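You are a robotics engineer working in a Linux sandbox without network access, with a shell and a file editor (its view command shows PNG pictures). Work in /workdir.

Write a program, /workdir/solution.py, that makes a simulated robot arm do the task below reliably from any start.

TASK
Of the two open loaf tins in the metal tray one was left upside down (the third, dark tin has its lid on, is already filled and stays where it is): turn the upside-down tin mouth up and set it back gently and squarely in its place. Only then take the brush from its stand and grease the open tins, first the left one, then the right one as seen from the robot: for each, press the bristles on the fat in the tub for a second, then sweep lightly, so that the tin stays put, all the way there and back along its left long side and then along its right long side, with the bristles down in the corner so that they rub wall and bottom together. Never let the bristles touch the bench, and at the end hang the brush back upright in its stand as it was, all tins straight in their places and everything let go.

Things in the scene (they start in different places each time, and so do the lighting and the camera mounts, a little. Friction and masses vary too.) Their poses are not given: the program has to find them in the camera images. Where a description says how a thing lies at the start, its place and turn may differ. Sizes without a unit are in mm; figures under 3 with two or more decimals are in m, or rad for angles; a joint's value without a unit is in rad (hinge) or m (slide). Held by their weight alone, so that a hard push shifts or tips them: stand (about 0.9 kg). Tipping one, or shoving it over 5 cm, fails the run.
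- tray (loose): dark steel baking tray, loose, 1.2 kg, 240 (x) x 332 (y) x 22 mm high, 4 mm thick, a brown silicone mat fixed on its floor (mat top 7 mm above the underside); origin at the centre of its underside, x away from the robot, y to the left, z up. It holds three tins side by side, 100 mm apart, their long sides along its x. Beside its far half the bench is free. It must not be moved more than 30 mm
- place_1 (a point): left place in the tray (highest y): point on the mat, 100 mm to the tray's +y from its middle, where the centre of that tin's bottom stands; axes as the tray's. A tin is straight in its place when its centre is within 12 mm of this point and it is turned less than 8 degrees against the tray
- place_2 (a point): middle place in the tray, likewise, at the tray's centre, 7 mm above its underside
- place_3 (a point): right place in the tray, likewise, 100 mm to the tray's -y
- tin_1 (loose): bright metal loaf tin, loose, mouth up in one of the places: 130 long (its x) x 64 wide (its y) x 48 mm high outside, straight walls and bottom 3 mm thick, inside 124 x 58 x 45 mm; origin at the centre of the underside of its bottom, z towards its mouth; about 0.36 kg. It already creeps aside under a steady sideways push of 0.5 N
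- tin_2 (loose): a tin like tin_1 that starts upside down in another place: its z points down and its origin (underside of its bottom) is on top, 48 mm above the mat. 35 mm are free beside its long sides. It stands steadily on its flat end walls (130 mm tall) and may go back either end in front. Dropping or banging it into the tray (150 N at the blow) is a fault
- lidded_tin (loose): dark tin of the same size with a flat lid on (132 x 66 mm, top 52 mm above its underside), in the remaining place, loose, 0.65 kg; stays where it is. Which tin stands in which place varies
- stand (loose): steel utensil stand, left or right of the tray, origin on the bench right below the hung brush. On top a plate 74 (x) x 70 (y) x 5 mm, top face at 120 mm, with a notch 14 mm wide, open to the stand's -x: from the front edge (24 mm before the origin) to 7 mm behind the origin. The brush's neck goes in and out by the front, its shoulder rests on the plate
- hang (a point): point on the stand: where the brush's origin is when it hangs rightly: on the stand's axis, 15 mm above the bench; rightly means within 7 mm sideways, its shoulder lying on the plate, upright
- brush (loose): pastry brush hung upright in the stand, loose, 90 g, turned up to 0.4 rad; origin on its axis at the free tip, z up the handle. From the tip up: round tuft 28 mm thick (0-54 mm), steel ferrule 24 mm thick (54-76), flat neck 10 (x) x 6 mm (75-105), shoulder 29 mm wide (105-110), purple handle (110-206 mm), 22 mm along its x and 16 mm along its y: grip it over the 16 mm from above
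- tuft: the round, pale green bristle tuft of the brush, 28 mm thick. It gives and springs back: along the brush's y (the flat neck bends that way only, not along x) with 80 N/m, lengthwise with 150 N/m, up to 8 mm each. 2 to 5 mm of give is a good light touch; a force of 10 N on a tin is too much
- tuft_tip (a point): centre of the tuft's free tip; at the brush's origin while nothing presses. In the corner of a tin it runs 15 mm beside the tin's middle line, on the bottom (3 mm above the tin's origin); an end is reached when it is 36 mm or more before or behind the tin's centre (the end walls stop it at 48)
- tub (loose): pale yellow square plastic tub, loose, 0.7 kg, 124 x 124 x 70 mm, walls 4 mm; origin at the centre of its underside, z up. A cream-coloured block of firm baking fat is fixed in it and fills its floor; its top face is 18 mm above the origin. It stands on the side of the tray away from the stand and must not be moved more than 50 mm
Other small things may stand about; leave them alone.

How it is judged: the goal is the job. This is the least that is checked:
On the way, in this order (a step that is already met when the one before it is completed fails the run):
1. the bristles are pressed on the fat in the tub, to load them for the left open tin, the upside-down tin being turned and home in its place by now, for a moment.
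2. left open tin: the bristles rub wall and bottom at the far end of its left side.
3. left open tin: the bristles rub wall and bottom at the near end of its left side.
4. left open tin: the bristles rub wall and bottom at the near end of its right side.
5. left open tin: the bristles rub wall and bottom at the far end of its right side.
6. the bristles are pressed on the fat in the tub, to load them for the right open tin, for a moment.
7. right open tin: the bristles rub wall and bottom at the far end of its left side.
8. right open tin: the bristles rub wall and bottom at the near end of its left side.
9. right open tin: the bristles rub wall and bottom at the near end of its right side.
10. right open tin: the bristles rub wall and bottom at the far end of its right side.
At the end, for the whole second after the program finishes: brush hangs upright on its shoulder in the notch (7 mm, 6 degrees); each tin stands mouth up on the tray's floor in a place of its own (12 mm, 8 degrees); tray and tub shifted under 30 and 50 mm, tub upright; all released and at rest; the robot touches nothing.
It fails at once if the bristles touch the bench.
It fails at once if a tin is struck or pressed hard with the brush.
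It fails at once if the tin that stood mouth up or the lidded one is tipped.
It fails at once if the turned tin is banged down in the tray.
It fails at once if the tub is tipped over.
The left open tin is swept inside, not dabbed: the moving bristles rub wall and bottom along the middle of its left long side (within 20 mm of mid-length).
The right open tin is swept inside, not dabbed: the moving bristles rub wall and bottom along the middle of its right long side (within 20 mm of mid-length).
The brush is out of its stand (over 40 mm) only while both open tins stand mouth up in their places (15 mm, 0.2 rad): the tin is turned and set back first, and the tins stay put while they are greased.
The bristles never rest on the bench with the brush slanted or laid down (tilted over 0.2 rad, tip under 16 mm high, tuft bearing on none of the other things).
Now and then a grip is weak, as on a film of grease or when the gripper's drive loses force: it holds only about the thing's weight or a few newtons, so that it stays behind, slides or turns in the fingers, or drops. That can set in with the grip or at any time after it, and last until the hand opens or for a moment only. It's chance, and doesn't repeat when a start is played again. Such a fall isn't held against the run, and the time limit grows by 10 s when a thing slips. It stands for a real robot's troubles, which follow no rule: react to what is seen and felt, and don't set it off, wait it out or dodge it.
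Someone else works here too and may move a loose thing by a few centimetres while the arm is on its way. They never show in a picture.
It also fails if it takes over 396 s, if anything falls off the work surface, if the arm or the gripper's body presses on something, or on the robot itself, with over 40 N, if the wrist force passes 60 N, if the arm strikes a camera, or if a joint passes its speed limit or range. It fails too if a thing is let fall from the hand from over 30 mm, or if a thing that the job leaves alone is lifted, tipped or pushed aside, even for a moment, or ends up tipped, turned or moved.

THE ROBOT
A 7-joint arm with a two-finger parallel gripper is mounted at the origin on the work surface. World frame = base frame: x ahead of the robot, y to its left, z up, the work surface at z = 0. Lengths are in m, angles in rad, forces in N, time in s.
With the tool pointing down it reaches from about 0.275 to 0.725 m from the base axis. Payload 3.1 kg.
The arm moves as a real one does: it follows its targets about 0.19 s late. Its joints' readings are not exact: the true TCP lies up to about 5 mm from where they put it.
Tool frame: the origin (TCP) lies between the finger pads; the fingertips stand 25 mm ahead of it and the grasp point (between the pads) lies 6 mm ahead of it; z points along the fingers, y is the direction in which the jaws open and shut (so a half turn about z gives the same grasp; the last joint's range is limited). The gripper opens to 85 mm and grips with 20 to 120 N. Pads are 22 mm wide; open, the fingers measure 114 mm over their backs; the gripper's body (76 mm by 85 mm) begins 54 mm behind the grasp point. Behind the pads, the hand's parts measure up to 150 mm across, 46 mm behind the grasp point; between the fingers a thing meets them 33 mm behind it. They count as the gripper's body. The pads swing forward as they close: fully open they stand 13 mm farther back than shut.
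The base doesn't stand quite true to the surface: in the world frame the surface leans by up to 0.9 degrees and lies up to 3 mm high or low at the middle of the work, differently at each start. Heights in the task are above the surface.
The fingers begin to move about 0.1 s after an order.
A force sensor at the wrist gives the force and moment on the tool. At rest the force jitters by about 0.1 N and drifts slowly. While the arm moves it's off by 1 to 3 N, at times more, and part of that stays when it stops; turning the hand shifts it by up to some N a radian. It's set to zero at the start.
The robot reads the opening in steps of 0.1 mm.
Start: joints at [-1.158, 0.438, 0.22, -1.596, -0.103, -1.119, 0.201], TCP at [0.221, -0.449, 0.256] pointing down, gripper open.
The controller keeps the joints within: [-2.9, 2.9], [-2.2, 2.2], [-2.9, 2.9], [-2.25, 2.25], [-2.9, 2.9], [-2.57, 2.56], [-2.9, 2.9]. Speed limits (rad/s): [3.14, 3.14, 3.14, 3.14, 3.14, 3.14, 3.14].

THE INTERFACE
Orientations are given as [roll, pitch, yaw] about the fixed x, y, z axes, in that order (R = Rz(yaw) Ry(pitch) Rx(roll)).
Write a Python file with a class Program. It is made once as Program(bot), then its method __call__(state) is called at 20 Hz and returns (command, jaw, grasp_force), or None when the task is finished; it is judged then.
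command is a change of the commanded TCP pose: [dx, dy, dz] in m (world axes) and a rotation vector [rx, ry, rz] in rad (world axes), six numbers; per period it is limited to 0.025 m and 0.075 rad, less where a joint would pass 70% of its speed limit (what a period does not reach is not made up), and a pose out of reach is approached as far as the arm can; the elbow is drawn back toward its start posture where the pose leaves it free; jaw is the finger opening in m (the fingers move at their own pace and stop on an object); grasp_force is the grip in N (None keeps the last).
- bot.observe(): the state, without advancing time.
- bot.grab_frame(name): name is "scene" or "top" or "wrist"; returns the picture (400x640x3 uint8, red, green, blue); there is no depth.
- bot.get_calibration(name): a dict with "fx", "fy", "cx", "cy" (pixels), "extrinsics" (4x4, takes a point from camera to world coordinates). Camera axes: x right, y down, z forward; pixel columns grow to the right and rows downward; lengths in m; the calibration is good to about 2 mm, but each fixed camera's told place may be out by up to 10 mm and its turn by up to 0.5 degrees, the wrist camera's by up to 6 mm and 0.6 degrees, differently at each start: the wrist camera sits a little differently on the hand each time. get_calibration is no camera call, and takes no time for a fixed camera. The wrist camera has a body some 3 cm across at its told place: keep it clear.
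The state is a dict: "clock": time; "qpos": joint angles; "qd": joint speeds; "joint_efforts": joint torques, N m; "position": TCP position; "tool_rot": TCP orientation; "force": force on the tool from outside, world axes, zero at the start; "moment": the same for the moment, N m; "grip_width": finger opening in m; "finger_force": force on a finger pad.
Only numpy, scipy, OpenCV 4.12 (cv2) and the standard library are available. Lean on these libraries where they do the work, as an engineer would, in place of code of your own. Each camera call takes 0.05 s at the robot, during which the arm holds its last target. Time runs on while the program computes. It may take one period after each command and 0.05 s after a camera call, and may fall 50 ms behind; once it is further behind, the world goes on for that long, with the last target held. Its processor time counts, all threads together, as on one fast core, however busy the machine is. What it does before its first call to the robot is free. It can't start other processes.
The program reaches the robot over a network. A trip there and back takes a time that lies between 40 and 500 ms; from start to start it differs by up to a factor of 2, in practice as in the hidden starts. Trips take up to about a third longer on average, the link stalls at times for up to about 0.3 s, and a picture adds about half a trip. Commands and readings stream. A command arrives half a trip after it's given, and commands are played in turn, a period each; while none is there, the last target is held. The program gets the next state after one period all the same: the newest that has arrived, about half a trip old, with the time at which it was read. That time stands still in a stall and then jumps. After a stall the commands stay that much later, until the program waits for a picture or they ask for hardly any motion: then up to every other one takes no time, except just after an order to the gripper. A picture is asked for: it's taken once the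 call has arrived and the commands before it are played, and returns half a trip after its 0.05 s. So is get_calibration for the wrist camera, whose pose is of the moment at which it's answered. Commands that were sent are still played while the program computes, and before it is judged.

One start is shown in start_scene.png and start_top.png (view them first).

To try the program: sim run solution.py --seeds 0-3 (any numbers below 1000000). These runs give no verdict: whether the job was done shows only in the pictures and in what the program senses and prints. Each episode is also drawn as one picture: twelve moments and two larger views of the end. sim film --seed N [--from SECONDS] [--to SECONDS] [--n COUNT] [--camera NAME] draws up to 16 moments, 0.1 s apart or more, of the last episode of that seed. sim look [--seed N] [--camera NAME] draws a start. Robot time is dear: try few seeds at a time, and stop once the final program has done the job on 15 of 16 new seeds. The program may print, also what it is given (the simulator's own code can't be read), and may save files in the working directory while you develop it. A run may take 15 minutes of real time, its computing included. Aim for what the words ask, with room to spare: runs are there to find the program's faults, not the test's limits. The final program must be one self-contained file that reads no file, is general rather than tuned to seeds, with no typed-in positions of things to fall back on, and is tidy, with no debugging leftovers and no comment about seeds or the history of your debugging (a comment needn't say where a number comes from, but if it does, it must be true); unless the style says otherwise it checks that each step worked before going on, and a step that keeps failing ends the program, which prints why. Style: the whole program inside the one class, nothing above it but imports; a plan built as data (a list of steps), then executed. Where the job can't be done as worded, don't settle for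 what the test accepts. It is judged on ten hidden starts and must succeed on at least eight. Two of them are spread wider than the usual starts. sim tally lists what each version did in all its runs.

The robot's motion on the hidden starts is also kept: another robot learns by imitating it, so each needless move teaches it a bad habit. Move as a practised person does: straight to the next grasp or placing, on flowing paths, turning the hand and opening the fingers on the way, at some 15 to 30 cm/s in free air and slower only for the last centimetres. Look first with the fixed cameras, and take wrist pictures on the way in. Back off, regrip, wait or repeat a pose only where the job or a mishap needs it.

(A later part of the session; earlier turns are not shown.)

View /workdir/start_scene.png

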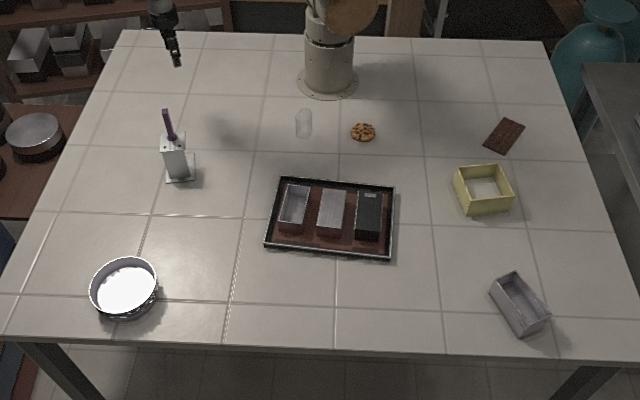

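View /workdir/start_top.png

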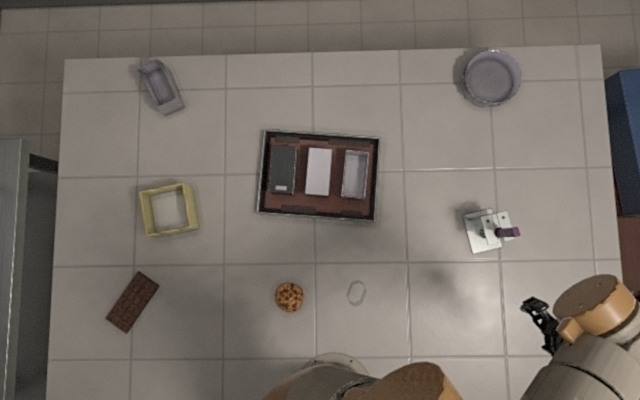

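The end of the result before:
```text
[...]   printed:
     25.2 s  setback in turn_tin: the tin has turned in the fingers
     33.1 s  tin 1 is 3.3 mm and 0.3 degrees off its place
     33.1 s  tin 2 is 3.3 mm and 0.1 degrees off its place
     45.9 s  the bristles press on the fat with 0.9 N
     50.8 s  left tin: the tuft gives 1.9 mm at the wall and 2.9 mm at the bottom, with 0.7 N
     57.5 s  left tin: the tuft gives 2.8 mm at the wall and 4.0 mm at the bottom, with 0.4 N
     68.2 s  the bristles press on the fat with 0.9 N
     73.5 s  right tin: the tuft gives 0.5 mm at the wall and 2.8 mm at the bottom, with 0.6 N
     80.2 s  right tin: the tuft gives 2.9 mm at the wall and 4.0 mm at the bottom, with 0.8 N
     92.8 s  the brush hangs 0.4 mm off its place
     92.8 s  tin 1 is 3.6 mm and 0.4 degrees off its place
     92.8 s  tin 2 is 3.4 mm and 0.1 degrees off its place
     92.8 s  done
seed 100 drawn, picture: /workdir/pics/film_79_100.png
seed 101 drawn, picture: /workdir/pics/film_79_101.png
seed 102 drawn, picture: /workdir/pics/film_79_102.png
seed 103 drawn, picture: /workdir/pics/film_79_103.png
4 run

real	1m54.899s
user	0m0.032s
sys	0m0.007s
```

```bash
cd /workdir && sed -n 290,448p solution.py
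```

```bash
cd /workdir && sed -n 700,1040p solution.py
```

```bash
cd /workdir && sed -n 1040,1400p solution.py
```

View /workdir/pics/film_79_101.png

```text
        brush = self.see_hung_brush((yield from self.look()))
        self.require(self.distance(self.stand, expected) < 0.033, "the stand has been moved")
        hand = brush @ self.hand_pose((0, 0, self.GRIP_HEIGHT), 0.0, lean) @ self.pose((0, 0, -0.006))
        self.jaw = 0.055
        yield from self.travel([(self.raised(hand, 0.05), self.FAST), (hand, self.NEAR)])
        yield from self.close("brush", 0.016)
        self.brush_turn = self.heading(brush) - self.heading(self.stand)
        self.brush = np.linalg.inv(hand) @ brush
        self.see_gripped_brush(self.wrist_view())
        yield from self.travel([(self.brush_hand(self.on_stand(0, 0.011, self.brush_turn / 2)), 0.04)])
        self.check_held_brush((yield from self.look()), free=False)
        self.exit = [(self.brush_hand(self.on_stand(-0.048, 0.014)), self.NEAR),
                     (self.brush_hand(self.on_stand(-0.06, 0.12)), self.FAST)]

    def load_brush(self):
        """Press the bristles on the fat for a second."""
        yaw = np.arctan2(self.tub[1, 3], self.tub[0, 3]) / 2
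        yield from self.travel(self.brush_route(self.pose((*self.tub[:2, 3], 0.1), yaw)))
        view = yield from self.look()
        self.check_held_brush(view)
        self.see_tub(view)
        free = self.resting_force()
        at = lambda z: self.brush_hand(self.pose(self.apply(self.tub, (0, 0, 0.018 + z)), yaw))
        way = [(at(0.05), self.FAST), (at(0.008), 0.15)]
        for depth in (0.005, 0.007, 0.009):
            yield from self.travel(way + [(at(-depth), 0.03)])
            yield from self.settle()
            way, forces = [], []
            for _ in range(round(1 / self.PERIOD)):
                yield np.zeros(6)
                forces.append(self.state["force"][2] - free)
            self.say(f"the bristles press on the fat with {np.mean(forces):.1f} N")
            if np.mean(forces) > 0.2:
                self.exit = [(at(0.082), 0.2)]
                return
        raise self.Setback("the bristles do not meet the fat")

    def grease(self, which):
        """Sweep there and back along the left long side of a tin, then along its right."""
        k = (min if which == "left" else max)(self.tins)
        yield from self.travel(self.brush_route(self.in_tin(k, -0.025, 0, 0.075)))
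        view = yield from self.look()
        self.check_held_brush(view)
        self.see_level_tin(view, k, 0.05)
        free = self.resting_force()
        at = lambda x, y, z: self.brush_hand(self.in_tin(k, x, y, z))
        way = [(at(-0.034, 0.004, 0.05), self.FAST), (at(-0.038, 0.008, 0.008), self.NEAR)]
        depth = -self.TIP_GIVE
        for side in (1, -1):
            wall = side * (0.015 + self.SIDE_GIVE)
            corner = at(-0.041, wall, depth)
            yield from self.travel(way + [(corner, 0.03)])
            view = yield from self.look()
            self.check_held_brush(view, free=False)
            self.see_level_tin(view, k, 0)
            self.require(self.distance(at(-0.041, wall, depth), corner) < 0.008, "the tin has shifted")
            press = self.resting_force() - free
            _, aside, up = 1000 * (np.linalg.inv(self.in_tin(k, 0, 0, 0)) @ view.tool @ self.brush)[:3, 3]
            self.say(f"{which} tin: the tuft gives {abs(aside) - 15:.1f} mm at the wall and {-up:.1f} mm at the "
                     f"bottom, with {press:.1f} N")
            if press > 4:
                depth += 0.003
            yield from self.travel([(at(x, wall, depth), self.SWEEP) for x in (-0.036, 0.0425)])
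            # The arm dips as it reverses, which the small lift at the far end takes up.
            yield from self.travel([(at(x, wall, depth + lift), self.SWEEP)
                                    for x, lift in ((0.038, 0.002), (0.025, 0), (-0.0425, 0))])
            way = [(at(-0.040, -0.008, -0.001), self.SWEEP)]
        self.in_doubt = [("load_brush",), ("grease", which)]
        self.exit = [(at(-0.036, -0.006, 0.006), self.SWEEP), (at(-0.028, 0, 0.06), 0.15),
                     (at(-0.02, 0, 0.09), self.FAST)]

    def catch_brush(self):
        """After a slip: renew a slack grip while the bristles bear on something, and see how the brush sits."""
        yield from self.settle()
        x, y, z = (np.linalg.inv(self.stand) @ self.tool() @ self.brush)[:3, 3]
        if self.grip_state() == self.EMPTY:
            self.require(np.hypot(x, y) < 0.02, "the brush has dropped out of the hand")
            return
        if self.grip_state() == self.SLACK and z < 0.024 and np.hypot(x, y) > 0.1:
            yield from self.release(0.024)
            yield from self.close("brush", 0.016)
        self.see_slipped_brush(self.wrist_view())

    def hang_brush(self):
        """Slide the brush's neck into the notch, lower it on its shoulder and let go."""
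        at = lambda *where: self.brush_hand(self.on_stand(*where))
        if self.held and self.grip_state() != self.EMPTY:
            x, y, z = (np.linalg.inv(self.stand) @ self.last_pose() @ self.brush)[:3, 3]
            if np.hypot(x, y) > 0.065 or z > 0.1:
                yield from self.travel(self.brush_route(self.on_stand(-0.055, 0.12)))
                view = yield from self.look()
                self.check_held_brush(view)
                # The stand's height is best known from the grip, where the camera was nearest.
                height = self.stand[2, 3]
                self.see_stand(view, 0.06)
                self.stand[2, 3] = height
                x = -0.052
            slide_in = [(at(x, 0.014), 0.2), (at(max(x, -0.03), 0.012), self.NEAR), (at(0, 0.010), 0.06)]
            yield from self.travel((slide_in if x < -0.004 else []) + [(at(0, 0.0015, self.brush_turn), 0.025)])
            yield from self.wait(0.2)
        yield from self.release(self.OPEN)
        self.exit = [(self.raised(self.last_pose(), 0.055), 0.18)]

    def check_brush(self):
        """Withdraw the hand and see that the brush hangs in the notch."""
        if self.exit:
            yield from self.travel([(self.raised(self.last_pose(), 0.025), 0.18)])
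        brush = self.see_hung_brush((yield from self.look()))
        off = self.distance(brush, self.on_stand(0, 0))
        self.say(f"the brush hangs {1000 * off:.1f} mm off its place")
        self.require(off < 0.0055, "the brush hangs off its place", [("take_brush",), ("hang_brush",)])

    # ---------------------------------------------------------------- planning

    def place(self, k, tray=None):
        return (self.tray if tray is None else tray) @ self.pose((0, self.PLACES[k], self.MAT + self.TIN[2]))

    @staticmethod
    def is_home(tin, place):
        off = np.linalg.inv(place) @ tin
        return off[2, 2] > 0.99 and np.hypot(*off[:2, 3]) < 0.0095 and abs(off[1, 0]) < 0.11

    @staticmethod
    def is_level(tin):
        return np.abs(tin[2, :3]).max() > 0.999

    def in_tin(self, k, x, y, z):
        """The upright brush with its tip z above the bottom of tin k, x towards the far end."""
        tin = self.tins[k] @ self.pose(yaw=0 if self.tins[k][0, 0] > 0 else np.pi)
        return tin @ self.pose((x, y, z + 0.003 - self.TIN[2]))

    def on_stand(self, x, z, turn=0.0):
        """The brush x behind and z above its hanging place."""
        return self.stand @ self.pose((x, 0, 0.015 + z), turn)

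    def brush_hand(self, brush):
        return brush @ np.linalg.inv(self.brush)

    def hand_pose(self, xyz, yaw, lean):
        """The hand pointing down, then leant so that it points ahead."""
        return self.pose(xyz, yaw, -lean) @ self.DOWN

    def stretch(self, hands):
        """The distance from the shoulder to the wrist."""
        return np.linalg.norm(hands[..., :3, 3] - hands[..., :3, :3] @ self.LINKS[7] - self.LINKS[1], axis=-1)

    def brush_lean(self):
        """The least lean of the hand on the brush that brings all the brushwork within reach."""
        tips = [self.apply(self.stand, (0, 0, 0.09)), self.apply(self.stand, (-0.06, 0, 0.135)),
                self.apply(self.tub, (0, 0, 0.1))]
        tips += [self.in_tin(k, x, 0, z)[:3, 3] for k in self.tins for x, z in ((0.045, 0), (-0.02, 0.09))]
        for lean in np.arange(0, 0.4, 0.02):
            hands = np.array([self.hand_pose(tip + (0, 0, self.GRIP_HEIGHT + 0.006), 0, lean) for tip in tips])
            if self.stretch(hands).max() < self.FARTHEST - 0.01:
                break
        return lean

    def neighbours(self, k):
        """The other tins and the tub, as (pose, half sizes) of boxes."""
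```

```text
            leg = np.linspace(a, b, count + 1)[1:]
            for point, R in zip(leg, Rotation.from_euler("xyz", leg[:, 3:]).as_matrix() * (1, -1, -1)):
                before = q
                q, places = self.follow(q, point[:3], R, seconds)
                points.append(point)
                times.append(times[-1] + max(seconds, min(np.abs(q - before).max() / 1.6, 1.0)))
                joints.append(q)
                forearm = places[4] + np.linspace(0, 1, 6)[:, None] * (places[5] - places[4])
                body = point[:3] + self.HAND[6:, :3] @ R.T
                balls.append(np.r_[np.c_[forearm, [0.075] * 6], np.c_[body, self.HAND[6:, 3]]])
        return np.array(points), np.array(times), np.array(joints), np.array(balls)

    def trajectory(self, waypoints):
        """One set of coordinates per period along the waypoints, with rounded corners and gentle ends."""
        points, times, _, _ = self.pace(self.target, self.state["qpos"], waypoints)
        kernel = np.hanning(12)[1:-1]
        clock = np.arange(2 - len(kernel), times[-1] / self.PERIOD + len(kernel)) * self.PERIOD
        return np.stack([np.convolve(np.interp(clock, times, axis), kernel / kernel.sum(), "valid")
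                         for axis in points.T], axis=1)

    def step_to(self, coordinates):
        turn = Rotation.from_euler("xyz", coordinates[3:]) * Rotation.from_euler("xyz", self.target[3:]).inv()
        command = np.r_[coordinates[:3] - self.target[:3], turn.as_rotvec()]
        self.target = coordinates
        return command

    def travel(self, waypoints, airborne=np.inf):
        """Leave the last place of work and follow the waypoints.

        Brakes if the grip gives way, or if the upward force rises well above its airborne reading.
        """
        if self.rested:
            self.rested = False
            self.align_target()
        path, self.exit = self.trajectory(self.exit + waypoints), []
        for coordinates in path:
            if self.held and self.grip_changed():
                stride = coordinates - self.target
                for share in (0.6, 0.3):
                    yield self.step_to(self.target + share * stride)
                raise self.Slip("the grip gives way")
            if self.state["force"][2] > airborne + 9:
                yield self.step_to(np.r_[self.target[:2], self.state["position"][2] - 0.001, self.target[3:]])
                return
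            yield self.step_to(coordinates)

    def grip_state(self):
        if self.state["grip_width"] < self.grip_width - 0.006:
            return self.EMPTY
        return self.SLACK if self.state["finger_force"] < 0.6 * self.FORCE else self.FIRM

    def grip_changed(self):
        """Whether the grip has newly gone slack or empty, or the pads have sunk in further, as after sliding."""
        state, width = self.grip_state(), self.state["grip_width"]
        slid = state == self.FIRM and width < self.grip_width - 0.00018
        changed = slid or state > self.grip_noted
        self.grip_noted = max(state, self.grip_noted)
        self.grip_width = width if slid else self.grip_width
        return changed

    def resting_force(self):
        """The upward force on the tool, averaged over two readings."""
        earlier, self.state = self.state, self.bot.observe()
        return (earlier["force"][2] + self.state["force"][2]) / 2

    def settle(self):
        """Wait until the arm has caught up with its target."""
        for count in range(30):
            before = self.state
            yield np.zeros(6)
            passed = self.state["clock"] - before["clock"]
            speed = np.linalg.norm(self.state["position"] - before["position"]) / max(passed, 0.01)
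            arrived = count > 15 or np.linalg.norm(self.state["position"] - self.target[:3]) < 0.003
            if passed > 0 and speed < 0.012 and arrived:
                return

    def look(self):
        yield from self.settle()
        return self.wrist_view()

    def align_target(self):
        """With the arm at rest, take up what the controller dropped of the commands."""
        self.state = self.bot.observe()
        error = self.coordinates(self.tool()) - self.target
        if np.abs(self.state["qd"]).max() < 0.03:
            self.target = self.target + error * (1.0 if np.linalg.norm(error[:3]) > 0.003 else 0.3)

    def wait(self, seconds):
        for _ in range(round(seconds / self.PERIOD)):
            yield np.zeros(6)

    def close(self, thing, width, give=0.0, remedy=()):
        """Close the fingers softly on a thing of a known width; opens them again if it is not held.

        The pads swing forward as they squeeze, which the hand can take up by rising by give.
        """
        self.jaw = width + 0.005
        yield from self.wait(0.25)
        for gap in (0.0032, 0.0014, -0.0004):
            self.jaw = width + gap
            yield self.step_to(self.target + (0, 0, give / 3, 0, 0, 0))
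        self.jaw = 0.0
        for _ in range(round((self.delay + 1.0) / self.PERIOD)):
            before = self.state
            yield np.zeros(6)
            if before["finger_force"] > 0.85 * self.FORCE and self.state["clock"] > before["clock"]:
                break
        self.held, self.grip_width, self.grip_noted = thing, self.state["grip_width"], self.FIRM
        there = abs(self.grip_width - width) < 0.004
        if not there or self.grip_state() != self.FIRM:
            yield from self.release(self.OPEN)
            self.exit = [] if there else [(self.raised(self.last_pose(), 0.06), 0.18)]
            raise self.Setback(f"the fingers do not get hold of the {thing}", () if there else remedy)

    def release(self, opening):
        self.jaw, self.held = opening, None
        yield from self.wait(0.5)

    def set_down(self, k, goal, margin):
        """Lower the held tin to margin above its goal, feel for the ground, and let go."""
        hand, airborne = goal @ np.linalg.inv(self.tin_in_hand), self.resting_force()
        yield from self.travel([(self.raised(hand, margin + 0.022), 0.2), (self.raised(hand, margin), 0.045)], airborne)
        landed = yield from self.feel_down(margin + 0.01, airborne)
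        if not landed or self.state["position"][2] > hand[2, 3] + 0.025:
            raise self.Slip("the tin does not meet the ground where it should")
        yield from self.release(self.OPEN)
        self.tins[k] = self.tool() @ self.tin_in_hand
        self.exit = [(self.raised(self.last_pose(), 0.06), 0.18)]

    def feel_down(self, depth, airborne, haste=1.0):
        """Creep down until the held tin bears; slowly, as the touch is felt late and the arm is stiff."""
        bearing = min(self.state["force"][2] + 2.5, airborne + 5)
        yield from self.settle()
        step = haste * self.TOUCH / self.delay * self.PERIOD
        for _ in range(round(depth / step)):
            if self.state["force"][2] > bearing:
                yield self.step_to(self.target + (0, 0, max(self.state["position"][2] - self.target[2], 0), 0, 0, 0))
                return True
            yield self.step_to(self.target - (0, 0, step, 0, 0, 0))
        return False

    # ---------------------------------------------------------------- seeing the things

    def calibrate_wrist(self):
        """Find how the wrist camera sits on the hand from where it sees the open finger pads."""
        picture = self.bot.grab_frame("wrist")
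        asked = self.bot.observe()["clock"]
        self.lens = self.bot.get_calibration("wrist")
        self.state = self.bot.observe()
        self.delay = 0.2 + np.clip(self.state["clock"] - asked, 0.05, 0.7)
        told = np.linalg.inv(self.tool()) @ self.lens["extrinsics"]
        view = self.make_view(picture, self.lens, told)
        view.hidden[345:] = 1
        pads = [(self.box((-10, 10), (s * 42.8, s * 50.3), (-24, 10)), self.GREY, -1) for s in (1, -1)]
        backs = [self.box((-22, 0), (s * 52, s * 70), (-24, 4)) for s in (1, -1)]
        guesses = [self.pose((x, y, 0)) for x in (-0.003, 0.002) for y in (-0.0025, 0.0025)]
        shift, quality = self.best_fit(self.masked(view, backs), pads, guesses, self.spread(0.005, 0.005, 0.002, 0.002),
                                       (14, 9, 5, 3, 2))
        self.require(quality > 0.4, "the wrist camera does not see the fingers")
        self.mount = np.linalg.inv(shift) @ told

    def sort_tins(self, top):
        """Tell the lidded tin by its darkness, and the upside-down one by its plain top."""
        shades = [np.median(self.flatten(top, self.raised(self.place(k), self.TIN[2]), (0.05, 0.022), 0.002).mean(2))
                  for k in range(3)]
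        self.lidded = int(np.argmin(shades))
        self.tins = {k: self.place(k) for k in range(3) if k != self.lidded}
        seen = {k: self.spot_tin(top, place, 0.012)[0] for k, place in self.tins.items()}
        turned = min(seen, key=lambda k: self.hollowness(top, seen[k]))
        self.tins[turned] = seen[turned] @ self.pose(roll=np.pi)

    def spot_tray(self, top, around, span, most_turn, least_score=0.0):
        tray, score = self.search(top, self.tray_rim, around, span, most_turn, 0.04, 0.004)
        self.require(score > least_score, "the tray is not in sight")
        return self.fit(top, self.tray_rim, tray, self.spread(0.02, 0.001, 0.001, 0.1), (3, 2, 2))[0]

    def spot_tin(self, top, place, span):
        tin, _ = self.search(top, self.tin_top, place, (span, span), 0.24, 0.06, 0.002)
        return self.fit(top, self.tin_top, tin, self.spread(0.01, 0.0001, 0.001, 0.1), (3, 2, 2))

    def hollowness(self, view, tin):
        """How much a tin's +z face varies in shade: little for a bottom, much for a mouth."""
        face = self.flatten(view, tin @ self.pose((0, 0, self.TIN[2])), (0.06, 0.027), 0.0015).mean(2)
        return np.abs(face - cv2.GaussianBlur(face, (0, 0), 5)).mean() / face.mean()

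    def tin_faces(self, view, tin):
        """The outer faces of a tin that the camera sees."""
        eye = self.apply(np.linalg.inv(tin), view.T[:3, 3])
        return [(self.tin_body[self.tin_body[:, i] * eye[i] > 0], self.GREY, 0)
                for i in range(3) if abs(eye[i]) > self.TIN[i] + 0.005]

    def tin_edges(self, view, tin):
        mouth_in_view = self.apply(np.linalg.inv(tin), view.T[:3, 3])[2] > self.TIN[2] + 0.005
        return self.tin_faces(view, tin) + (self.tin_mouth if mouth_in_view else [])

    def see_tin(self, view, k):
        """Refine the pose of a tin that is about to be gripped."""
        tin = self.tins[k]
        if abs(tin[2, 2]) > 0.999 and self.distance(tin, self.place(k)) < 0.015:
            self.see_level_tin(view, k, 0.05, [("find_tin", k)])
            self.shift_tray(self.pose((self.tins[k] - tin)[:3, 3]))
            self.see_tray(view)
            return
        tilt = 0.005 if self.is_level(tin) else 0.02
        guesses = self.scan(view, self.tin_edges, [tin], (0.008, 0.01, 0.01), 0.001)
        tin, quality = self.best_fit(view, self.tin_edges, guesses, self.spread(0.003, 0.003, tilt, 0.02))
        self.require(quality > 0.65, "the tin is not where it was", [("find_tin", k)])
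        self.tins[k] = tin

    def shift_tray(self, shift):
        """Move the tray in mind, and with it the tins that are not being handled."""
        self.tray = shift @ self.tray
        for k in self.tins.keys() - {self.moving}:
            self.tins[k] = shift @ self.tins[k]

    def see_tray(self, view):
        """Follow the tray if its rim is clearly seen somewhere else."""
        fits, spread = [], self.spread(0.01, 0.0001, 0.001, 0.05)
        for guess in (self.tray, self.search(view, self.tray_rim, self.tray, (0.06, 0.06), 0.24, 0.04, 0.004)[0]):
            tins = [self.apply(self.place(k, guess), self.lidded_body) for k in range(3)]
            fits.append(self.fit(self.masked(view, tins), self.tray_rim, guess, spread, (7, 4, 3, 2)))
        (_, as_thought), (tray, quality) = fits
        if quality > max(0.68, as_thought + (0.3 if self.held else 0.1)) and self.distance(tray, self.tray) > 0.012:
            self.shift_tray(tray @ np.linalg.inv(self.tray))

    def seen_goal(self, view, k, goal):
        """The goal of a held tin, brought along if it is the tin's place and the tray is seen to have moved."""
        before = self.tray
        if self.distance(goal, self.place(k)) < 0.01:
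            view = self.masked(view, [self.apply(self.tins[k], self.tin_body)] + self.fingers())
            self.see_tray(view)
        return self.tray @ np.linalg.inv(before) @ goal

    def see_level_tin(self, view, k, span, remedy=()):
        """Update the pose of a tin that lies flat within span of where it is thought to be."""
        upside_down = self.tins[k][2, 2] < 0
        guesses = [self.pose(self.tins[k][:3, 3], self.heading(self.tins[k]))]
        if span:
            guesses.append(self.search(view, self.tin_top, guesses[0], (span, span), 0.3, 0.05, 0.002)[0])
        spread = self.spread(0.01, 0.008, 0.002, 0.05)
        guesses = [self.fit(view, self.tin_top, guess, spread, (6, 4, 3))[0] for guess in guesses]
        parts = self.tin_top + ([] if upside_down else self.tin_mouth)
        tin, quality = self.best_fit(view, parts, guesses, spread, (2, 2))
        self.require(quality > 0.5, "the tin is not to be seen", remedy)
        self.tins[k] = tin @ self.pose(roll=np.pi * upside_down)

    def see_held_tin(self, view, k):
        """Update how the tin sits in the hand; returns the angle by which it has turned, infinite if unknown.

        The search widens, in pivoting about the pads and sliding between them, until the outline fits.
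        """
        if self.grip_state() == self.EMPTY:
            return np.inf
        pads, best = self.pose((0, 0, 0.006)), (None, 0.62)
        from_pads = np.linalg.inv(pads) @ self.tin_in_hand
        for pivot, slide, count in ((0, 0, 6), (0.35, 0.014, 9), (1.5, 0.014, 18)):
            poses = [view.tool @ pads @ self.pose(pitch=pitch) @ from_pads @ self.pose((x, 0, z))
                     for pitch in self.fan(pivot, 0.1) for x in self.fan(0.016, 0.016) for z in self.fan(slide, 0.014)]
            guesses = self.scan(view, self.tin_edges, poses, (0.008, 0.001, 0.008), 0.001 + 0.0005 * pivot, count)
            spread = np.array([0.003, 0.001, 0.003, 0.004, 0.05 if pivot else 0.008, 0.004])
            fit = self.best_fit(view, self.tin_edges, guesses, spread, (5, 4, 3, 2), view.tool[:3, :3])
            if fit[1] > best[1] + 0.05:
                best = fit
            if best[1] > 0.73:
                break
        if best[0] is None:
            return np.inf
        turn = self.angle(view.tool @ self.tin_in_hand, best[0])
        self.tins[k], self.tin_in_hand = best[0], np.linalg.inv(view.tool) @ best[0]
        return turn

    def see_stray_tin(self, view, k, spot):
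        """Find a tin near a spot, however it has come to rest; returns whether it is there."""
        if np.linalg.norm((spot - self.tray[:3, 3])[:2]) < 0.25:
            self.see_tray(view)
        known = [self.apply(T, self.cube * half) for T, half in self.neighbours(k) + self.stand_boxes()]
        view, eye, found, guesses = self.masked(view, known), view.T[:3, 3], [], []
        for rest in (self.pose(), self.pose(roll=np.pi / 2), self.pose(pitch=np.pi / 2)):
            half = np.abs(rest[:3, :3]) @ self.TIN
            for lift in (0.004, 0.025):
                plane = self.pose((*spot[:2], self.tray[2, 3] + lift + 2 * half[2]))
                found += [(score, face, rest, half) for score, face in self.rectangles(view, plane, half[:2])]
        for _, face, rest, half in sorted(found, key=lambda item: -item[0])[:10]:
            rectangle = [(self.cube[::2] * half * (1, 1, 0), self.GREY, 0)]
            face, _ = self.fit(view, rectangle, face, self.spread(0.01, 0.01, 0.1, 0.1), (5, 3))
            for inset in (0.008, 0.001, -0.005):
                tin = self.resting(k, face, half, eye, inset) @ self.raised(rest, -half[2])
                guesses += self.scan(view, self.tin_faces, [tin], (0.006, 0.006, 0.002), 0.002, 1)
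        tin, quality = self.best_fit(view, self.tin_faces, guesses, self.spread(0.005, 0.003, 0.004, 0.05),
                                     (4, 3, 2, 2))
        if quality < 0.62 + min(0.16, 1.5 * np.linalg.norm((tin[:3, 3] - spot)[:2])):
            return False
        # A face seen only edge-on cannot be told for mouth or bottom; then the tin is taken not to have flipped.
        sight = eye - tin[:3, 3]
        facing = tin @ self.pose(roll=np.pi * (tin[:3, 2] @ sight < 0))
        if facing[:3, 2] @ sight > self.TIN[2] + 0.25 * np.linalg.norm(sight):
            mouth = self.hollowness(view, facing) > 0.035
        else:
            mouth = facing[:3, 2] @ self.tins[k][:3, 2] > 0
        self.tins[k] = facing if mouth else facing @ self.pose(roll=np.pi)
        return True

    def resting(self, k, face, half, eye, inset):
        """Where the top face of tin k, seen from eye, lies once its footprint less inset bears on what is below."""
        ray, yaw = face[:3, 3] - eye, self.heading(face)
        xs, ys = (np.linspace(inset - size, size - inset, round(size / 0.0017)) for size in half[:2])
        grid = self.box(1000 * xs, 1000 * ys, (0,))
        for _ in range(2):
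            under = self.apply(face, grid - (0, 0, 2 * half[2]))
            ground = np.full(len(grid), self.tray[2, 3])
            for T, size in self.neighbours(k) + self.rim_boxes() + [(self.tray, (0.116, 0.162, self.MAT))]:
                inside = (np.abs((under - T[:3, 3]) @ T[:3, :2]) <= size[:2]).all(1)
                ground[inside] = np.maximum(ground[inside], T[2, 3] + size[2])
            *slopes, height = linprog((0, 0, 1), -(grid + (0, 0, 1)), -ground, bounds=(None, None)).x
            along, across = np.arcsin(np.clip(slopes, -0.6, 0.6))
            face = self.pose((0, 0, 0), yaw, -along, across)
            face[:3, 3] = eye + ray * (height + 2 * half[2] * face[2, 2] - eye[2]) / ray[2]
        return face

    def new_spot(self, top, k, tried):
        """Where the top picture differs most from the first one, other than at the places tried."""
        plane, cell = self.raised(self.AHEAD, 0.04), 0.004
        first = self.bench.image.copy()
        mat = self.flatten(self.bench, self.first_tray @ self.pose((0.085, 0, self.MAT)), (0.008, 0.12), cell)
        vacated = self.cover(top, [self.apply(self.place(k, self.first_tray), self.tin_body)], 2)
        first[vacated > 0] = np.median(mat, axis=(0, 1))
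        change = np.abs(cv2.GaussianBlur(top.image - first, (0, 0), 1.0)).max(2)
        change = self.flatten(top, plane, (0.36, 0.6), cell, np.clip((change - 0.04) / 0.06, 0, 1))
        x, y = np.indices(change.shape) * cell + (plane[:2, 3] - (0.36, 0.6))[:, None, None]
        for spot, radius in [(spot, 0.1) for spot in tried] + [(self.tub[:3, 3], 0.09), (self.stand[:3, 3], 0.06)]:
            change[np.hypot(x - spot[0], y - spot[1]) < radius] = 0
        away = np.hypot(x - self.tins[k][0, 3], y - self.tins[k][1, 3])
        best = np.argmax(cv2.GaussianBlur(change, (0, 0), 0.03 / cell) / (1 + away))
        return np.array([x.flat[best], y.flat[best], 0])

    def see_tub(self, view):
        tub, _ = self.search(view, self.tub_rim, self.tub, (0.07, 0.07), 0.77, 0.07, 0.003)
        tub, quality = self.fit(view, self.tub_rim[:1], tub, self.spread(0.02, 0.008, 0.005, 0.1), (8, 5, 3, 2))
        self.require(quality > 0.4, "the tub is not to be seen")
        self.tub = tub
```

```text

    def spot_stand(self, top):
        """The stand's rough place, from where the brush's handle best covers the purple in the top picture."""
        red, green, blue = cv2.split(cv2.GaussianBlur(top.image, (0, 0), 1.0))
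        purple = (np.minimum(red, blue) - green) / (green + 0.15)
        _, peak, _, pixel = cv2.minMaxLoc(cv2.GaussianBlur(purple, (0, 0), 1.0))
        self.require(peak > 0.07, "the brush is not in sight")
        ray = top.T[:3, :3] @ np.r_[(pixel - top.c) / top.f, 1]
        stands = [self.pose((*(top.T[:3, 3] + ray * (height - top.T[2, 3]) / ray[2])[:2], 0))
                  for height in np.arange(0.07, 0.24, 0.01)]
        covered = [self.cover(top, [self.apply(stand, self.handle + (0, 0, 0.015))], 0) > 0 for stand in stands]
        return stands[np.argmax([np.minimum(purple[mask], 0.3 * peak).mean() for mask in covered])]

    def see_hung_brush(self, view):
        """The pose of the brush in its stand; updates the stand too."""
        top = [(self.handle[self.handle[:, 2] > 0.2], self.PURPLE, 1)]
        brush, _ = self.search(view, top, self.pose(self.on_stand(0, 0)[:3, 3]), (0.07, 0.07), 1.4, 0.2, 0.0015)
        below = self.pose(brush[:3, 3] - (0, 0, 0.015))
        self.fit_stand(view, self.search(view, self.screws, below, (0.015, 0.015), 0.9, 0.06, 0.001)[0])
        collar = [(self.collar, self.DARK_PURPLE, 1, self.handle)]
        poses = [self.on_stand(0, 0, turn) for turn in self.fan(0.4, 0.4)]
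        guesses = self.scan(view, collar, poses, (0.01, 0.005, 0), 0.001)
        brush, centred = self.best_fit(view, collar, guesses, self.spread(0.003, 0.0001, 0.0001, 0.0001))
        turns = [self.pose(brush[:3, 3], self.heading(self.stand) + turn) for turn in self.fan(0.6, 0.2)]
        brush, turned = self.best_fit(view, [(self.handle, self.DARK_PURPLE, 1, self.collar)], turns,
                                      self.spread(0.0002, 0.0002, 0.004, 0.15), (5, 4, 2))
        brush = self.pose(brush[:3, 3], self.heading(brush))
        self.require(centred > 0.7 and turned > 0.5, "the brush does not hang in its stand")
        return brush

    def fit_stand(self, view, stand):
        spread = self.spread(0.01, 0.006, 0.002, 0.1)
        stand, quality = self.fit(view, self.screws, stand, spread, (4, 3, 2))
        self.require(quality > 0.6, "the stand is not to be seen")
        view = self.masked(view, [self.apply(stand, self.drum(15, (120, 221)))])
        self.stand, _ = self.fit(view, self.plate + 6 * self.screws, stand, spread, (3, 2, 2))

    def see_stand(self, view, span):
        self.fit_stand(view, self.search(view, self.screws, self.stand, (span, span), 7 * span, 0.04, 0.001)[0])

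    def fit_brush(self, view, guess, free, span, swing=0.0):
        """The held brush in the tool frame; it slides between the pads and swings about them.

        Only a free tuft is looked at. The camera's errors put the brush a few millimetres too far out or in,
        but always alike: the result serves to see changes, and to aim sideways.
        """
        pivot = self.pose((0, 0, self.GRIP_HEIGHT))
        solids = (self.handle, self.collar, self.ferrule, self.tuft)
        handle, collar, ferrule, tuft = (solid - pivot[:3, 3] for solid in solids)
        parts = 2 * [(handle, self.DARK_PURPLE, 1, collar)] + [(collar, self.DARK_PURPLE, 1, handle)]
        parts += [(tuft, self.GREEN, 1, handle, collar, ferrule)] if free else []
        pads = [self.apply(view.tool, self.box((-13, 13), (s * 7, s * 24), (-45, 26))) for s in (1, -1)]
        view = Bag(**{**vars(view), "hidden": self.cover(view, pads, 1)})
        poses = [view.tool @ guess @ pivot @ self.pose(pitch=pitch) for pitch in self.fan(swing, 0.025)]
        guesses = self.scan(view, parts, poses, span, 0.001) if any(span) else poses
        spread = np.array([0.002, 0.001, 0.002, 0.006, 0.005 + swing / 50, 0.001])
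        brush, quality = self.best_fit(view, parts, guesses, spread, (5, 4, 3, 2), poses[0][:3, :3])
        return np.linalg.inv(view.tool) @ brush @ np.linalg.inv(pivot), quality

    def along_sight(self, brush, like):
        """A brush pose in the tool frame, moved along the line of sight until it sits as far out as another."""
        sight = brush[:3, 3] - self.mount[:3, 3]
        return self.pose(sight * ((like - brush)[:3, 3] @ like[:3, 2]) / (sight @ like[:3, 2])) @ brush

    def see_gripped_brush(self, view):
        """Learn how the brush sits in the hand while its shoulder still lies on the stand."""
        self.see_stand(view, 0.012)
        height = self.on_stand(0, 0)[2, 3] - (view.tool @ self.brush)[2, 3]
        expected = self.brush @ self.pose((0, 0, height))
        self.brush_seen, quality = self.fit_brush(view, expected, False, (0.008, 0.001, 0.007))
        self.require(quality > 0.5, "the brush does not sit between the fingers")
        self.brush = self.along_sight(self.brush_seen, expected)

    def check_held_brush(self, view, free=True):
        """See that the brush has not moved in the fingers; if it has, what it did last is done again."""
        seen, quality = self.fit_brush(view, self.brush_seen, free, (0, 0, 0))
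        slid, better = self.fit_brush(view, self.brush_seen, free, (0.006, 0, 0.012))
        if better > quality + 0.12:
            seen, quality = slid, better
        marks = np.array([(0.014, 0, 0), (0.014, 0, 0.11), (-0.011, 0, 0.206)])[0 if free else 1:]
        rows = [self.project(view, self.apply(view.tool @ brush, marks))[:, 1] for brush in (seen, self.brush_seen)]
        redo, self.in_doubt = self.in_doubt, []
        if quality < 0.45 or np.abs(rows[0] - rows[1]).max() > 3.2:
            raise self.Slip("the brush has moved in the fingers", redo and self.REGRIP + redo)
        if free:
            self.brush = self.along_sight(seen, self.brush)

    def see_slipped_brush(self, view):
        """Find anew how the brush sits in the hand."""
        tip = (view.tool @ self.brush)[:3, 3]
        free = tip[2] > self.tray[2, 3] + 0.045
        seen, quality = self.fit_brush(view, self.brush_seen, free, (0.004, 0.001, 0.03))
        if quality < 0.75:
            swung, better = self.fit_brush(view, self.brush_seen, free, (0.004, 0.001, 0.03), 0.5)
            if better > quality + 0.08:
                seen, quality = swung, better
        self.require(quality > 0.45, "the brush is not to be seen in the hand")
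        self.brush, self.brush_seen = seen @ np.linalg.inv(self.brush_seen) @ self.brush, seen

    # ---------------------------------------------------------------- pictures and edge fitting

    def make_view(self, picture, lens, T):
        image = picture.astype(np.float32) / self.white
        return Bag(image=image, T=T, f=np.array([lens["fx"], lens["fy"]]), c=np.array([lens["cx"], lens["cy"]]),
                   gradient=[cv2.Sobel(image, -1, dx, 1 - dx, scale=0.125) for dx in (1, 0)],
                   hidden=np.zeros(image.shape[:2], np.uint8))

    def top_view(self, picture):
        lens = self.bot.get_calibration("top")
        return self.make_view(picture, lens, lens["extrinsics"])

    def wrist_view(self):
        """A wrist picture with the arm at rest; what the hand and a held brush hide is masked out."""
        picture = self.bot.grab_frame("wrist")
        self.state, self.rested = self.bot.observe(), True
        view = self.make_view(picture, self.lens, self.tool() @ self.mount)
        view.tool = self.tool()
        solids = self.fingers(pads=self.held != "tin")
        if self.held == "brush":
            solids += [self.apply(view.tool @ self.brush, part) for part in (self.handle, self.collar, self.tuft)]
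        return self.masked(view, solids, 4)

    def fingers(self, pads=True):
        """Solids that enclose the palm, the knuckles and, if asked, the pads."""
        gap = 500 * self.state["grip_width"]
        tip = 24 - 13 * (gap / 42.5) ** 2
        solids = [self.box((-30, 34), (-30, 30), (-80, -72))]
        for s in (1, -1):
            solids.append(np.r_[self.box((-20, 20), (s * 4, s * 60), (-80,)),
                                self.box((-20, 20), (s * (gap - 1), s * (gap + 45)), (tip - 52,))])
            solids += pads * [self.box((-11, 11), (s * gap, s * (gap + 15)), (tip - 44, tip)),
                              self.box((-14, 14), (s * (gap + 6), s * (gap + 30)), (tip - 50, tip - 36))]
        return [self.apply(self.tool(), solid) for solid in solids]

    def project(self, view, points):
        p = (points - view.T[:3, 3]) @ view.T[:3, :3]
        return p[..., :2] / np.maximum(p[..., 2:], 0.01) * view.f + view.c

    def cover(self, view, solids, grow=3):
        """The mask of the pixels that convex solids take up."""
        mask = np.zeros(view.image.shape[:2], np.uint8)
        for solid in solids:
            cv2.fillConvexPoly(mask, cv2.convexHull(self.project(view, solid).round().astype(np.int32)), 1)
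        return cv2.dilate(mask, np.ones((2 * grow + 1,) * 2, np.uint8))

    def masked(self, view, solids, grow=3):
        """The view with what lies behind the solids left out."""
        return Bag(**{**vars(view), "hidden": view.hidden | self.cover(view, solids, grow)})

    def outline(self, view, parts, T):
        """Visible points on the outlines of convex parts: object point, image normal, colour, polarity.

        A part is (corners, colour, polarity, solids in front of it...); polarity 0 takes any edge.
        """
        visible, (h, w) = [], view.hidden.shape
        for corners, colour, polarity, *solids in parts(view, T) if callable(parts) else parts:
            px = self.project(view, self.apply(T, corners))
            ring = cv2.convexHull(px.astype(np.float32), returnPoints=False).ravel()
            rows = []
            for a, b in zip(ring, np.roll(ring, -1)):
                along = px[b] - px[a]
                length = np.hypot(*along)
                count = int(np.clip(length / 4, 1, 60))
                t = (np.arange(count)[:, None] + 0.5) / count
                normal = np.array([along[1], -along[0]]) / max(length, 1e-6)
                rows.append(np.hstack([corners[a] + t * (corners[b] - corners[a]),
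                                       np.tile([*normal, *colour, polarity], (count, 1))]))
            rows = np.vstack(rows)
            u, v = self.project(view, self.apply(T, rows[:, :3])).round().astype(int).T
            seen = (u > 3) & (u < w - 4) & (v > 3) & (v < h - 4)
            behind = self.masked(view, [self.apply(T, solid) for solid in solids], 1) if solids else view
            seen[seen] = behind.hidden[v[seen], u[seen]] == 0
            visible.append(rows[seen])
        return np.vstack(visible + [np.zeros((0, 9))])

    def contrast(self, view, px, rows, offsets):
        """Edge strength at each outline point, for each offset along its normal."""
        normal = rows[:, None, 3:5]
        tangent = normal[..., ::-1] * (1, -1)
        at = px[:, None] + offsets[None, :, None] * normal
        slope = 0
        for shift in (-1.3, 0.0, 1.3):
            grid = (at + shift * tangent).astype(np.float32)
            gx, gy = (cv2.remap(g, grid, None, cv2.INTER_CUBIC) for g in view.gradient)
            slope = slope - (gx * normal[..., :1] + gy * normal[..., 1:]) / 3
        signed = np.einsum("nkc,nc->nk", slope, rows[:, 5:8]) * rows[:, 8:]
        return np.where(rows[:, 8:] == 0, np.sqrt((slope ** 2).mean(2)), signed)

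    def fit(self, view, parts, start, spread, reach=(6, 4, 2.5, 2), axes=np.eye(3)):
        """Pull a pose onto the image edges; returns it with the share of its outline that found an edge.

        spread is the prior deviation along and about the axes, reach the pixels searched in each round.
        """
        def moved(x):
            T = np.eye(4)
            T[:3, :3] = cv2.Rodrigues(axes @ x[3:])[0] @ start[:3, :3]
            T[:3, 3] = start[:3, 3] + axes @ x[:3]
            return T

        x, prior = np.zeros(6), np.diag(1 / np.square(spread))
        for radius in reach:
            rows = self.outline(view, parts, moved(x))
            if len(rows) < 8:
                return start, 0.0
            px = self.project(view, self.apply(moved(x), rows[:, :3]))
            offsets = np.arange(-radius, radius + 0.1, 0.5)
            edge = self.contrast(view, px, rows, offsets)
            peaks = (edge[:, 1:-1] >= edge[:, :-2]) & (edge[:, 1:-1] >= edge[:, 2:])
            best = np.argmax(peaks * edge[:, 1:-1] * np.exp(-0.7 * (offsets[1:-1] / radius) ** 2), 1)
            i = np.arange(len(rows))
            lo, mid, hi = edge[i, best], edge[i, best + 1], edge[i, best + 2]
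            gap = offsets[best + 1] + 0.25 * np.clip((hi - lo) / np.maximum(2 * mid - lo - hi, 1e-6), -1, 1)
            weight = peaks[i, best] * np.clip((mid - 0.012) / 0.04, 0, 1)
            J = np.stack([((self.project(view, self.apply(moved(x + 1e-5 * e), rows[:, :3])) - px)
                           * rows[:, 3:5]).sum(1) / 1e-5 for e in np.eye(6)], 1)
            step = np.zeros(6)
            for scale in (radius / 2, radius / 3, radius / 4, radius / 5):
                w = weight / (1 + ((gap - J @ step) / scale) ** 2)
                step = np.linalg.solve(J.T * w @ J + prior, J.T * w @ gap - prior @ x)
            x = x + step
        return moved(x), float(np.mean((weight > 0.2) & (np.abs(gap - J @ step) < 1.0)))

    def best_fit(self, view, parts, guesses, spread, reach=(4, 3, 2), axes=np.eye(3)):
        """Of the fits from several guesses, the one that explains the most edge."""
        fits = [self.fit(view, parts, guess, spread, reach, axes) for guess in guesses]
        counts = [len(self.outline(view, parts, T)) for T, _ in fits]
        return fits[np.argmax([(quality - 0.5) * np.sqrt(10 + count) for (_, quality), count in zip(fits, counts)])]

    def scan(self, view, parts, poses, span, step, count=4):
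        """Try every shift of each pose within span along its own axes; returns the most promising."""
        steps = [np.arange(-round(s / step), round(s / step) + 1) for s in span]
        shifts = step * np.stack(np.meshgrid(*steps), -1).reshape(-1, 3)
        found = [(-np.inf, poses[0])]
        for T in poses:
            rows = self.outline(view, parts, T)
            if len(rows) < 12:
                continue
            px = self.project(view, self.apply(T, rows[:, :3]))
            slopes = np.array([((self.project(view, self.apply(T, rows[:, :3] + 1e-4 * axis)) - px)
                                * rows[:, 3:5]).sum(1) / 1e-4 for axis in np.eye(3)])
            moves = np.rint(shifts @ slopes).astype(int)
            offsets = np.arange(moves.min(), moves.max() + 1.0)
            edge = np.tanh(np.maximum(self.contrast(view, px, rows, offsets), 0) / 0.05)
            edge = cv2.GaussianBlur(edge, (0, 1), 0.3 * step * np.abs(slopes).max(0).mean())
            score = edge[np.arange(len(rows)), moves - moves.min()].mean(1)
            score = (score - 0.2 - 0.01 * (shifts ** 2).sum(1) / max(span) ** 2) * len(rows) ** 0.5
            for _ in range(count):
                best = shifts[score.argmax()]
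                found.append((score.max(), T @ self.pose(best)))
                score[np.linalg.norm(shifts - best, axis=1) < 2.5 * step] = -np.inf
        return [T for _, T in sorted(found, key=lambda item: -item[0])[:count]]

    def flatten(self, view, T, half, cell, image=None):
        """The picture redrawn on the x-y plane of T: rows along x, columns along y."""
        n = np.round(np.asarray(half) / cell).astype(int)
        to_camera = np.linalg.inv(view.T) @ T
        K = np.array([[view.f[0], 0, view.c[0]], [0, view.f[1], view.c[1]], [0, 0, 1]])
        H = K @ to_camera[:3, [1, 0, 3]] @ np.array([[cell, 0, -n[1] * cell], [0, cell, -n[0] * cell], [0, 0, 1]])
        return cv2.warpPerspective(view.image if image is None else image, H, tuple(2 * n[::-1] + 1),
                                   flags=cv2.INTER_LINEAR | cv2.WARP_INVERSE_MAP, borderMode=cv2.BORDER_REPLICATE)

    def search(self, view, parts, T, span, most_turn, turn_step, cell):
        """Best place and turn of level, flat parts within span of T, by matching their edges."""
        height = parts[0][0][0, 2]
        size = np.abs(np.vstack([p[0] for p in parts])[:, :2]).max(0) + 3 * cell
        n = np.round(size / cell).astype(int)
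        colour = np.array(parts[0][1], np.float32)
        stencil = np.zeros((2, 2 * n[0] + 1, 2 * n[1] + 1), np.float32)
        for corners, _, polarity in parts:
            fine = np.zeros(np.array(stencil.shape[1:]) * 4, np.uint8)
            hull = cv2.convexHull(((corners[:, 1::-1] / cell + n[::-1]) * 4 + 1.5).round().astype(np.int32))
            shape = cv2.resize(cv2.fillConvexPoly(fine, hull, 255), stencil.shape[:0:-1], interpolation=cv2.INTER_AREA)
            stencil += np.array(np.gradient(shape.astype(np.float32) / 255)) * polarity
        blur = 0.5 * cell * view.f[0] / np.linalg.norm(view.T[:3, 3] - self.apply(T, (0, 0, height)))
        plane = cv2.GaussianBlur(view.image @ colour, (0, 0), blur)
        free = 1 - view.hidden.astype(np.float32)
        best = (-np.inf, T)
        for turn in self.fan(most_turn, turn_step):
            frame = T @ self.pose((0, 0, height), turn)
            half = (n + np.round(np.asarray(span) / cell)) * cell
            slope = np.array(np.gradient(self.flatten(view, frame, half, cell, plane)))
            slope = np.tanh(slope / 0.12) * self.flatten(view, frame, half, cell, free)
            score = sum(cv2.matchTemplate(s, t, cv2.TM_CCORR) for s, t in zip(slope, stencil)) / np.abs(stencil).sum()
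            score = cv2.GaussianBlur(score, (0, 0), 0.7)
            at = np.array(np.unravel_index(score.argmax(), score.shape))
            if score.max() > best[0]:
                best = (score.max(), frame @ self.pose((*((at - np.array(score.shape) // 2) * cell), -height)))
        return best[1], best[0]

    def rectangles(self, view, plane, half, cell=0.002):
        """The likeliest rectangles of a size on a level plane, whatever their colour: (score, pose)."""
        a, b = np.round(half / cell).astype(int)
        found, hidden = [], view.hidden.astype(np.float32)
        for turn in np.arange(0, np.pi, np.pi / 36):
            frame = plane @ self.pose(yaw=turn)
            slopes = np.gradient(self.flatten(view, frame, (0.22, 0.22), cell), axis=(0, 1))
            blind = self.flatten(view, frame, (0.22, 0.22), cell, hidden) > 0
            along_x, along_y = (np.sqrt((slope ** 2).mean(2)) for slope in slopes)
            ends, sides = (np.where(blind, 0.15, np.tanh(np.maximum(p - 0.7 * q, 0) / 0.05))
                           for p, q in ((along_x, along_y), (along_y, along_x)))
            ends = cv2.blur(cv2.dilate(ends, np.ones((3, 1))), (2 * b, 1))
            sides = cv2.blur(cv2.dilate(sides, np.ones((1, 3))), (1, 2 * a))
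            score = np.roll(ends, a, 0) * np.roll(ends, -a, 0) * np.roll(sides, b, 1) * np.roll(sides, -b, 1)
            score = cv2.GaussianBlur(score, (0, 0), 1) * (cv2.blur(blind * 1.0, (2 * b, 2 * a)) < 0.5)
            at = np.array(np.unravel_index(score.argmax(), score.shape))
            found.append((score.max(), frame @ self.pose((*((at - np.array(score.shape) // 2) * cell), 0))))
        return [now for now, *beside in zip(found, found[1:] + found[:1], found[-1:] + found[:-1])
                if now[0] >= max(score for score, _ in beside)]

    # ---------------------------------------------------------------- geometry

    @staticmethod
    def spread(across, height, tilt, turn):
        """How far a fit may be expected to move a pose along and about the world's axes."""
        return np.array([across, across, height, tilt, tilt, turn])

    def raised(self, T, height):
        return self.pose((0, 0, height)) @ T

    @staticmethod
    def distance(a, b):
        return np.linalg.norm(a[:3, 3] - b[:3, 3])

    @staticmethod
    def fan(most, step):
        """Values a step apart from -most to most, zero first."""
        return step * np.array(sorted(range(-round(most / step), round(most / step) + 1), key=abs))

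    @staticmethod
    def angle(a, b):
        return Rotation.from_matrix(a[:3, :3].T @ b[:3, :3]).magnitude()

    @staticmethod
    def pose(xyz=(0, 0, 0), yaw=0.0, pitch=0.0, roll=0.0):
        T = np.eye(4)
        T[:3, :3] = Rotation.from_euler("xyz", [roll, pitch, yaw]).as_matrix()
        T[:3, 3] = xyz
        return T

    @staticmethod
    def apply(T, points):
        return np.asarray(points) @ T[:3, :3].T + T[:3, 3]

    @staticmethod
    def heading(T):
        return np.arctan2(T[1, 0], T[0, 0])

    @staticmethod
    def box(xs, ys, zs):
        return np.array(list(itertools.product(xs, ys, zs)), float) / 1000

    @staticmethod
    def drum(radius, zs, x=0.0, y=0.0):
        angles = np.linspace(0, 2 * np.pi, 20, endpoint=False)
        return np.array([(x + radius * np.cos(a), y + radius * np.sin(a), z) for z in zs for a in angles]) / 1000
```

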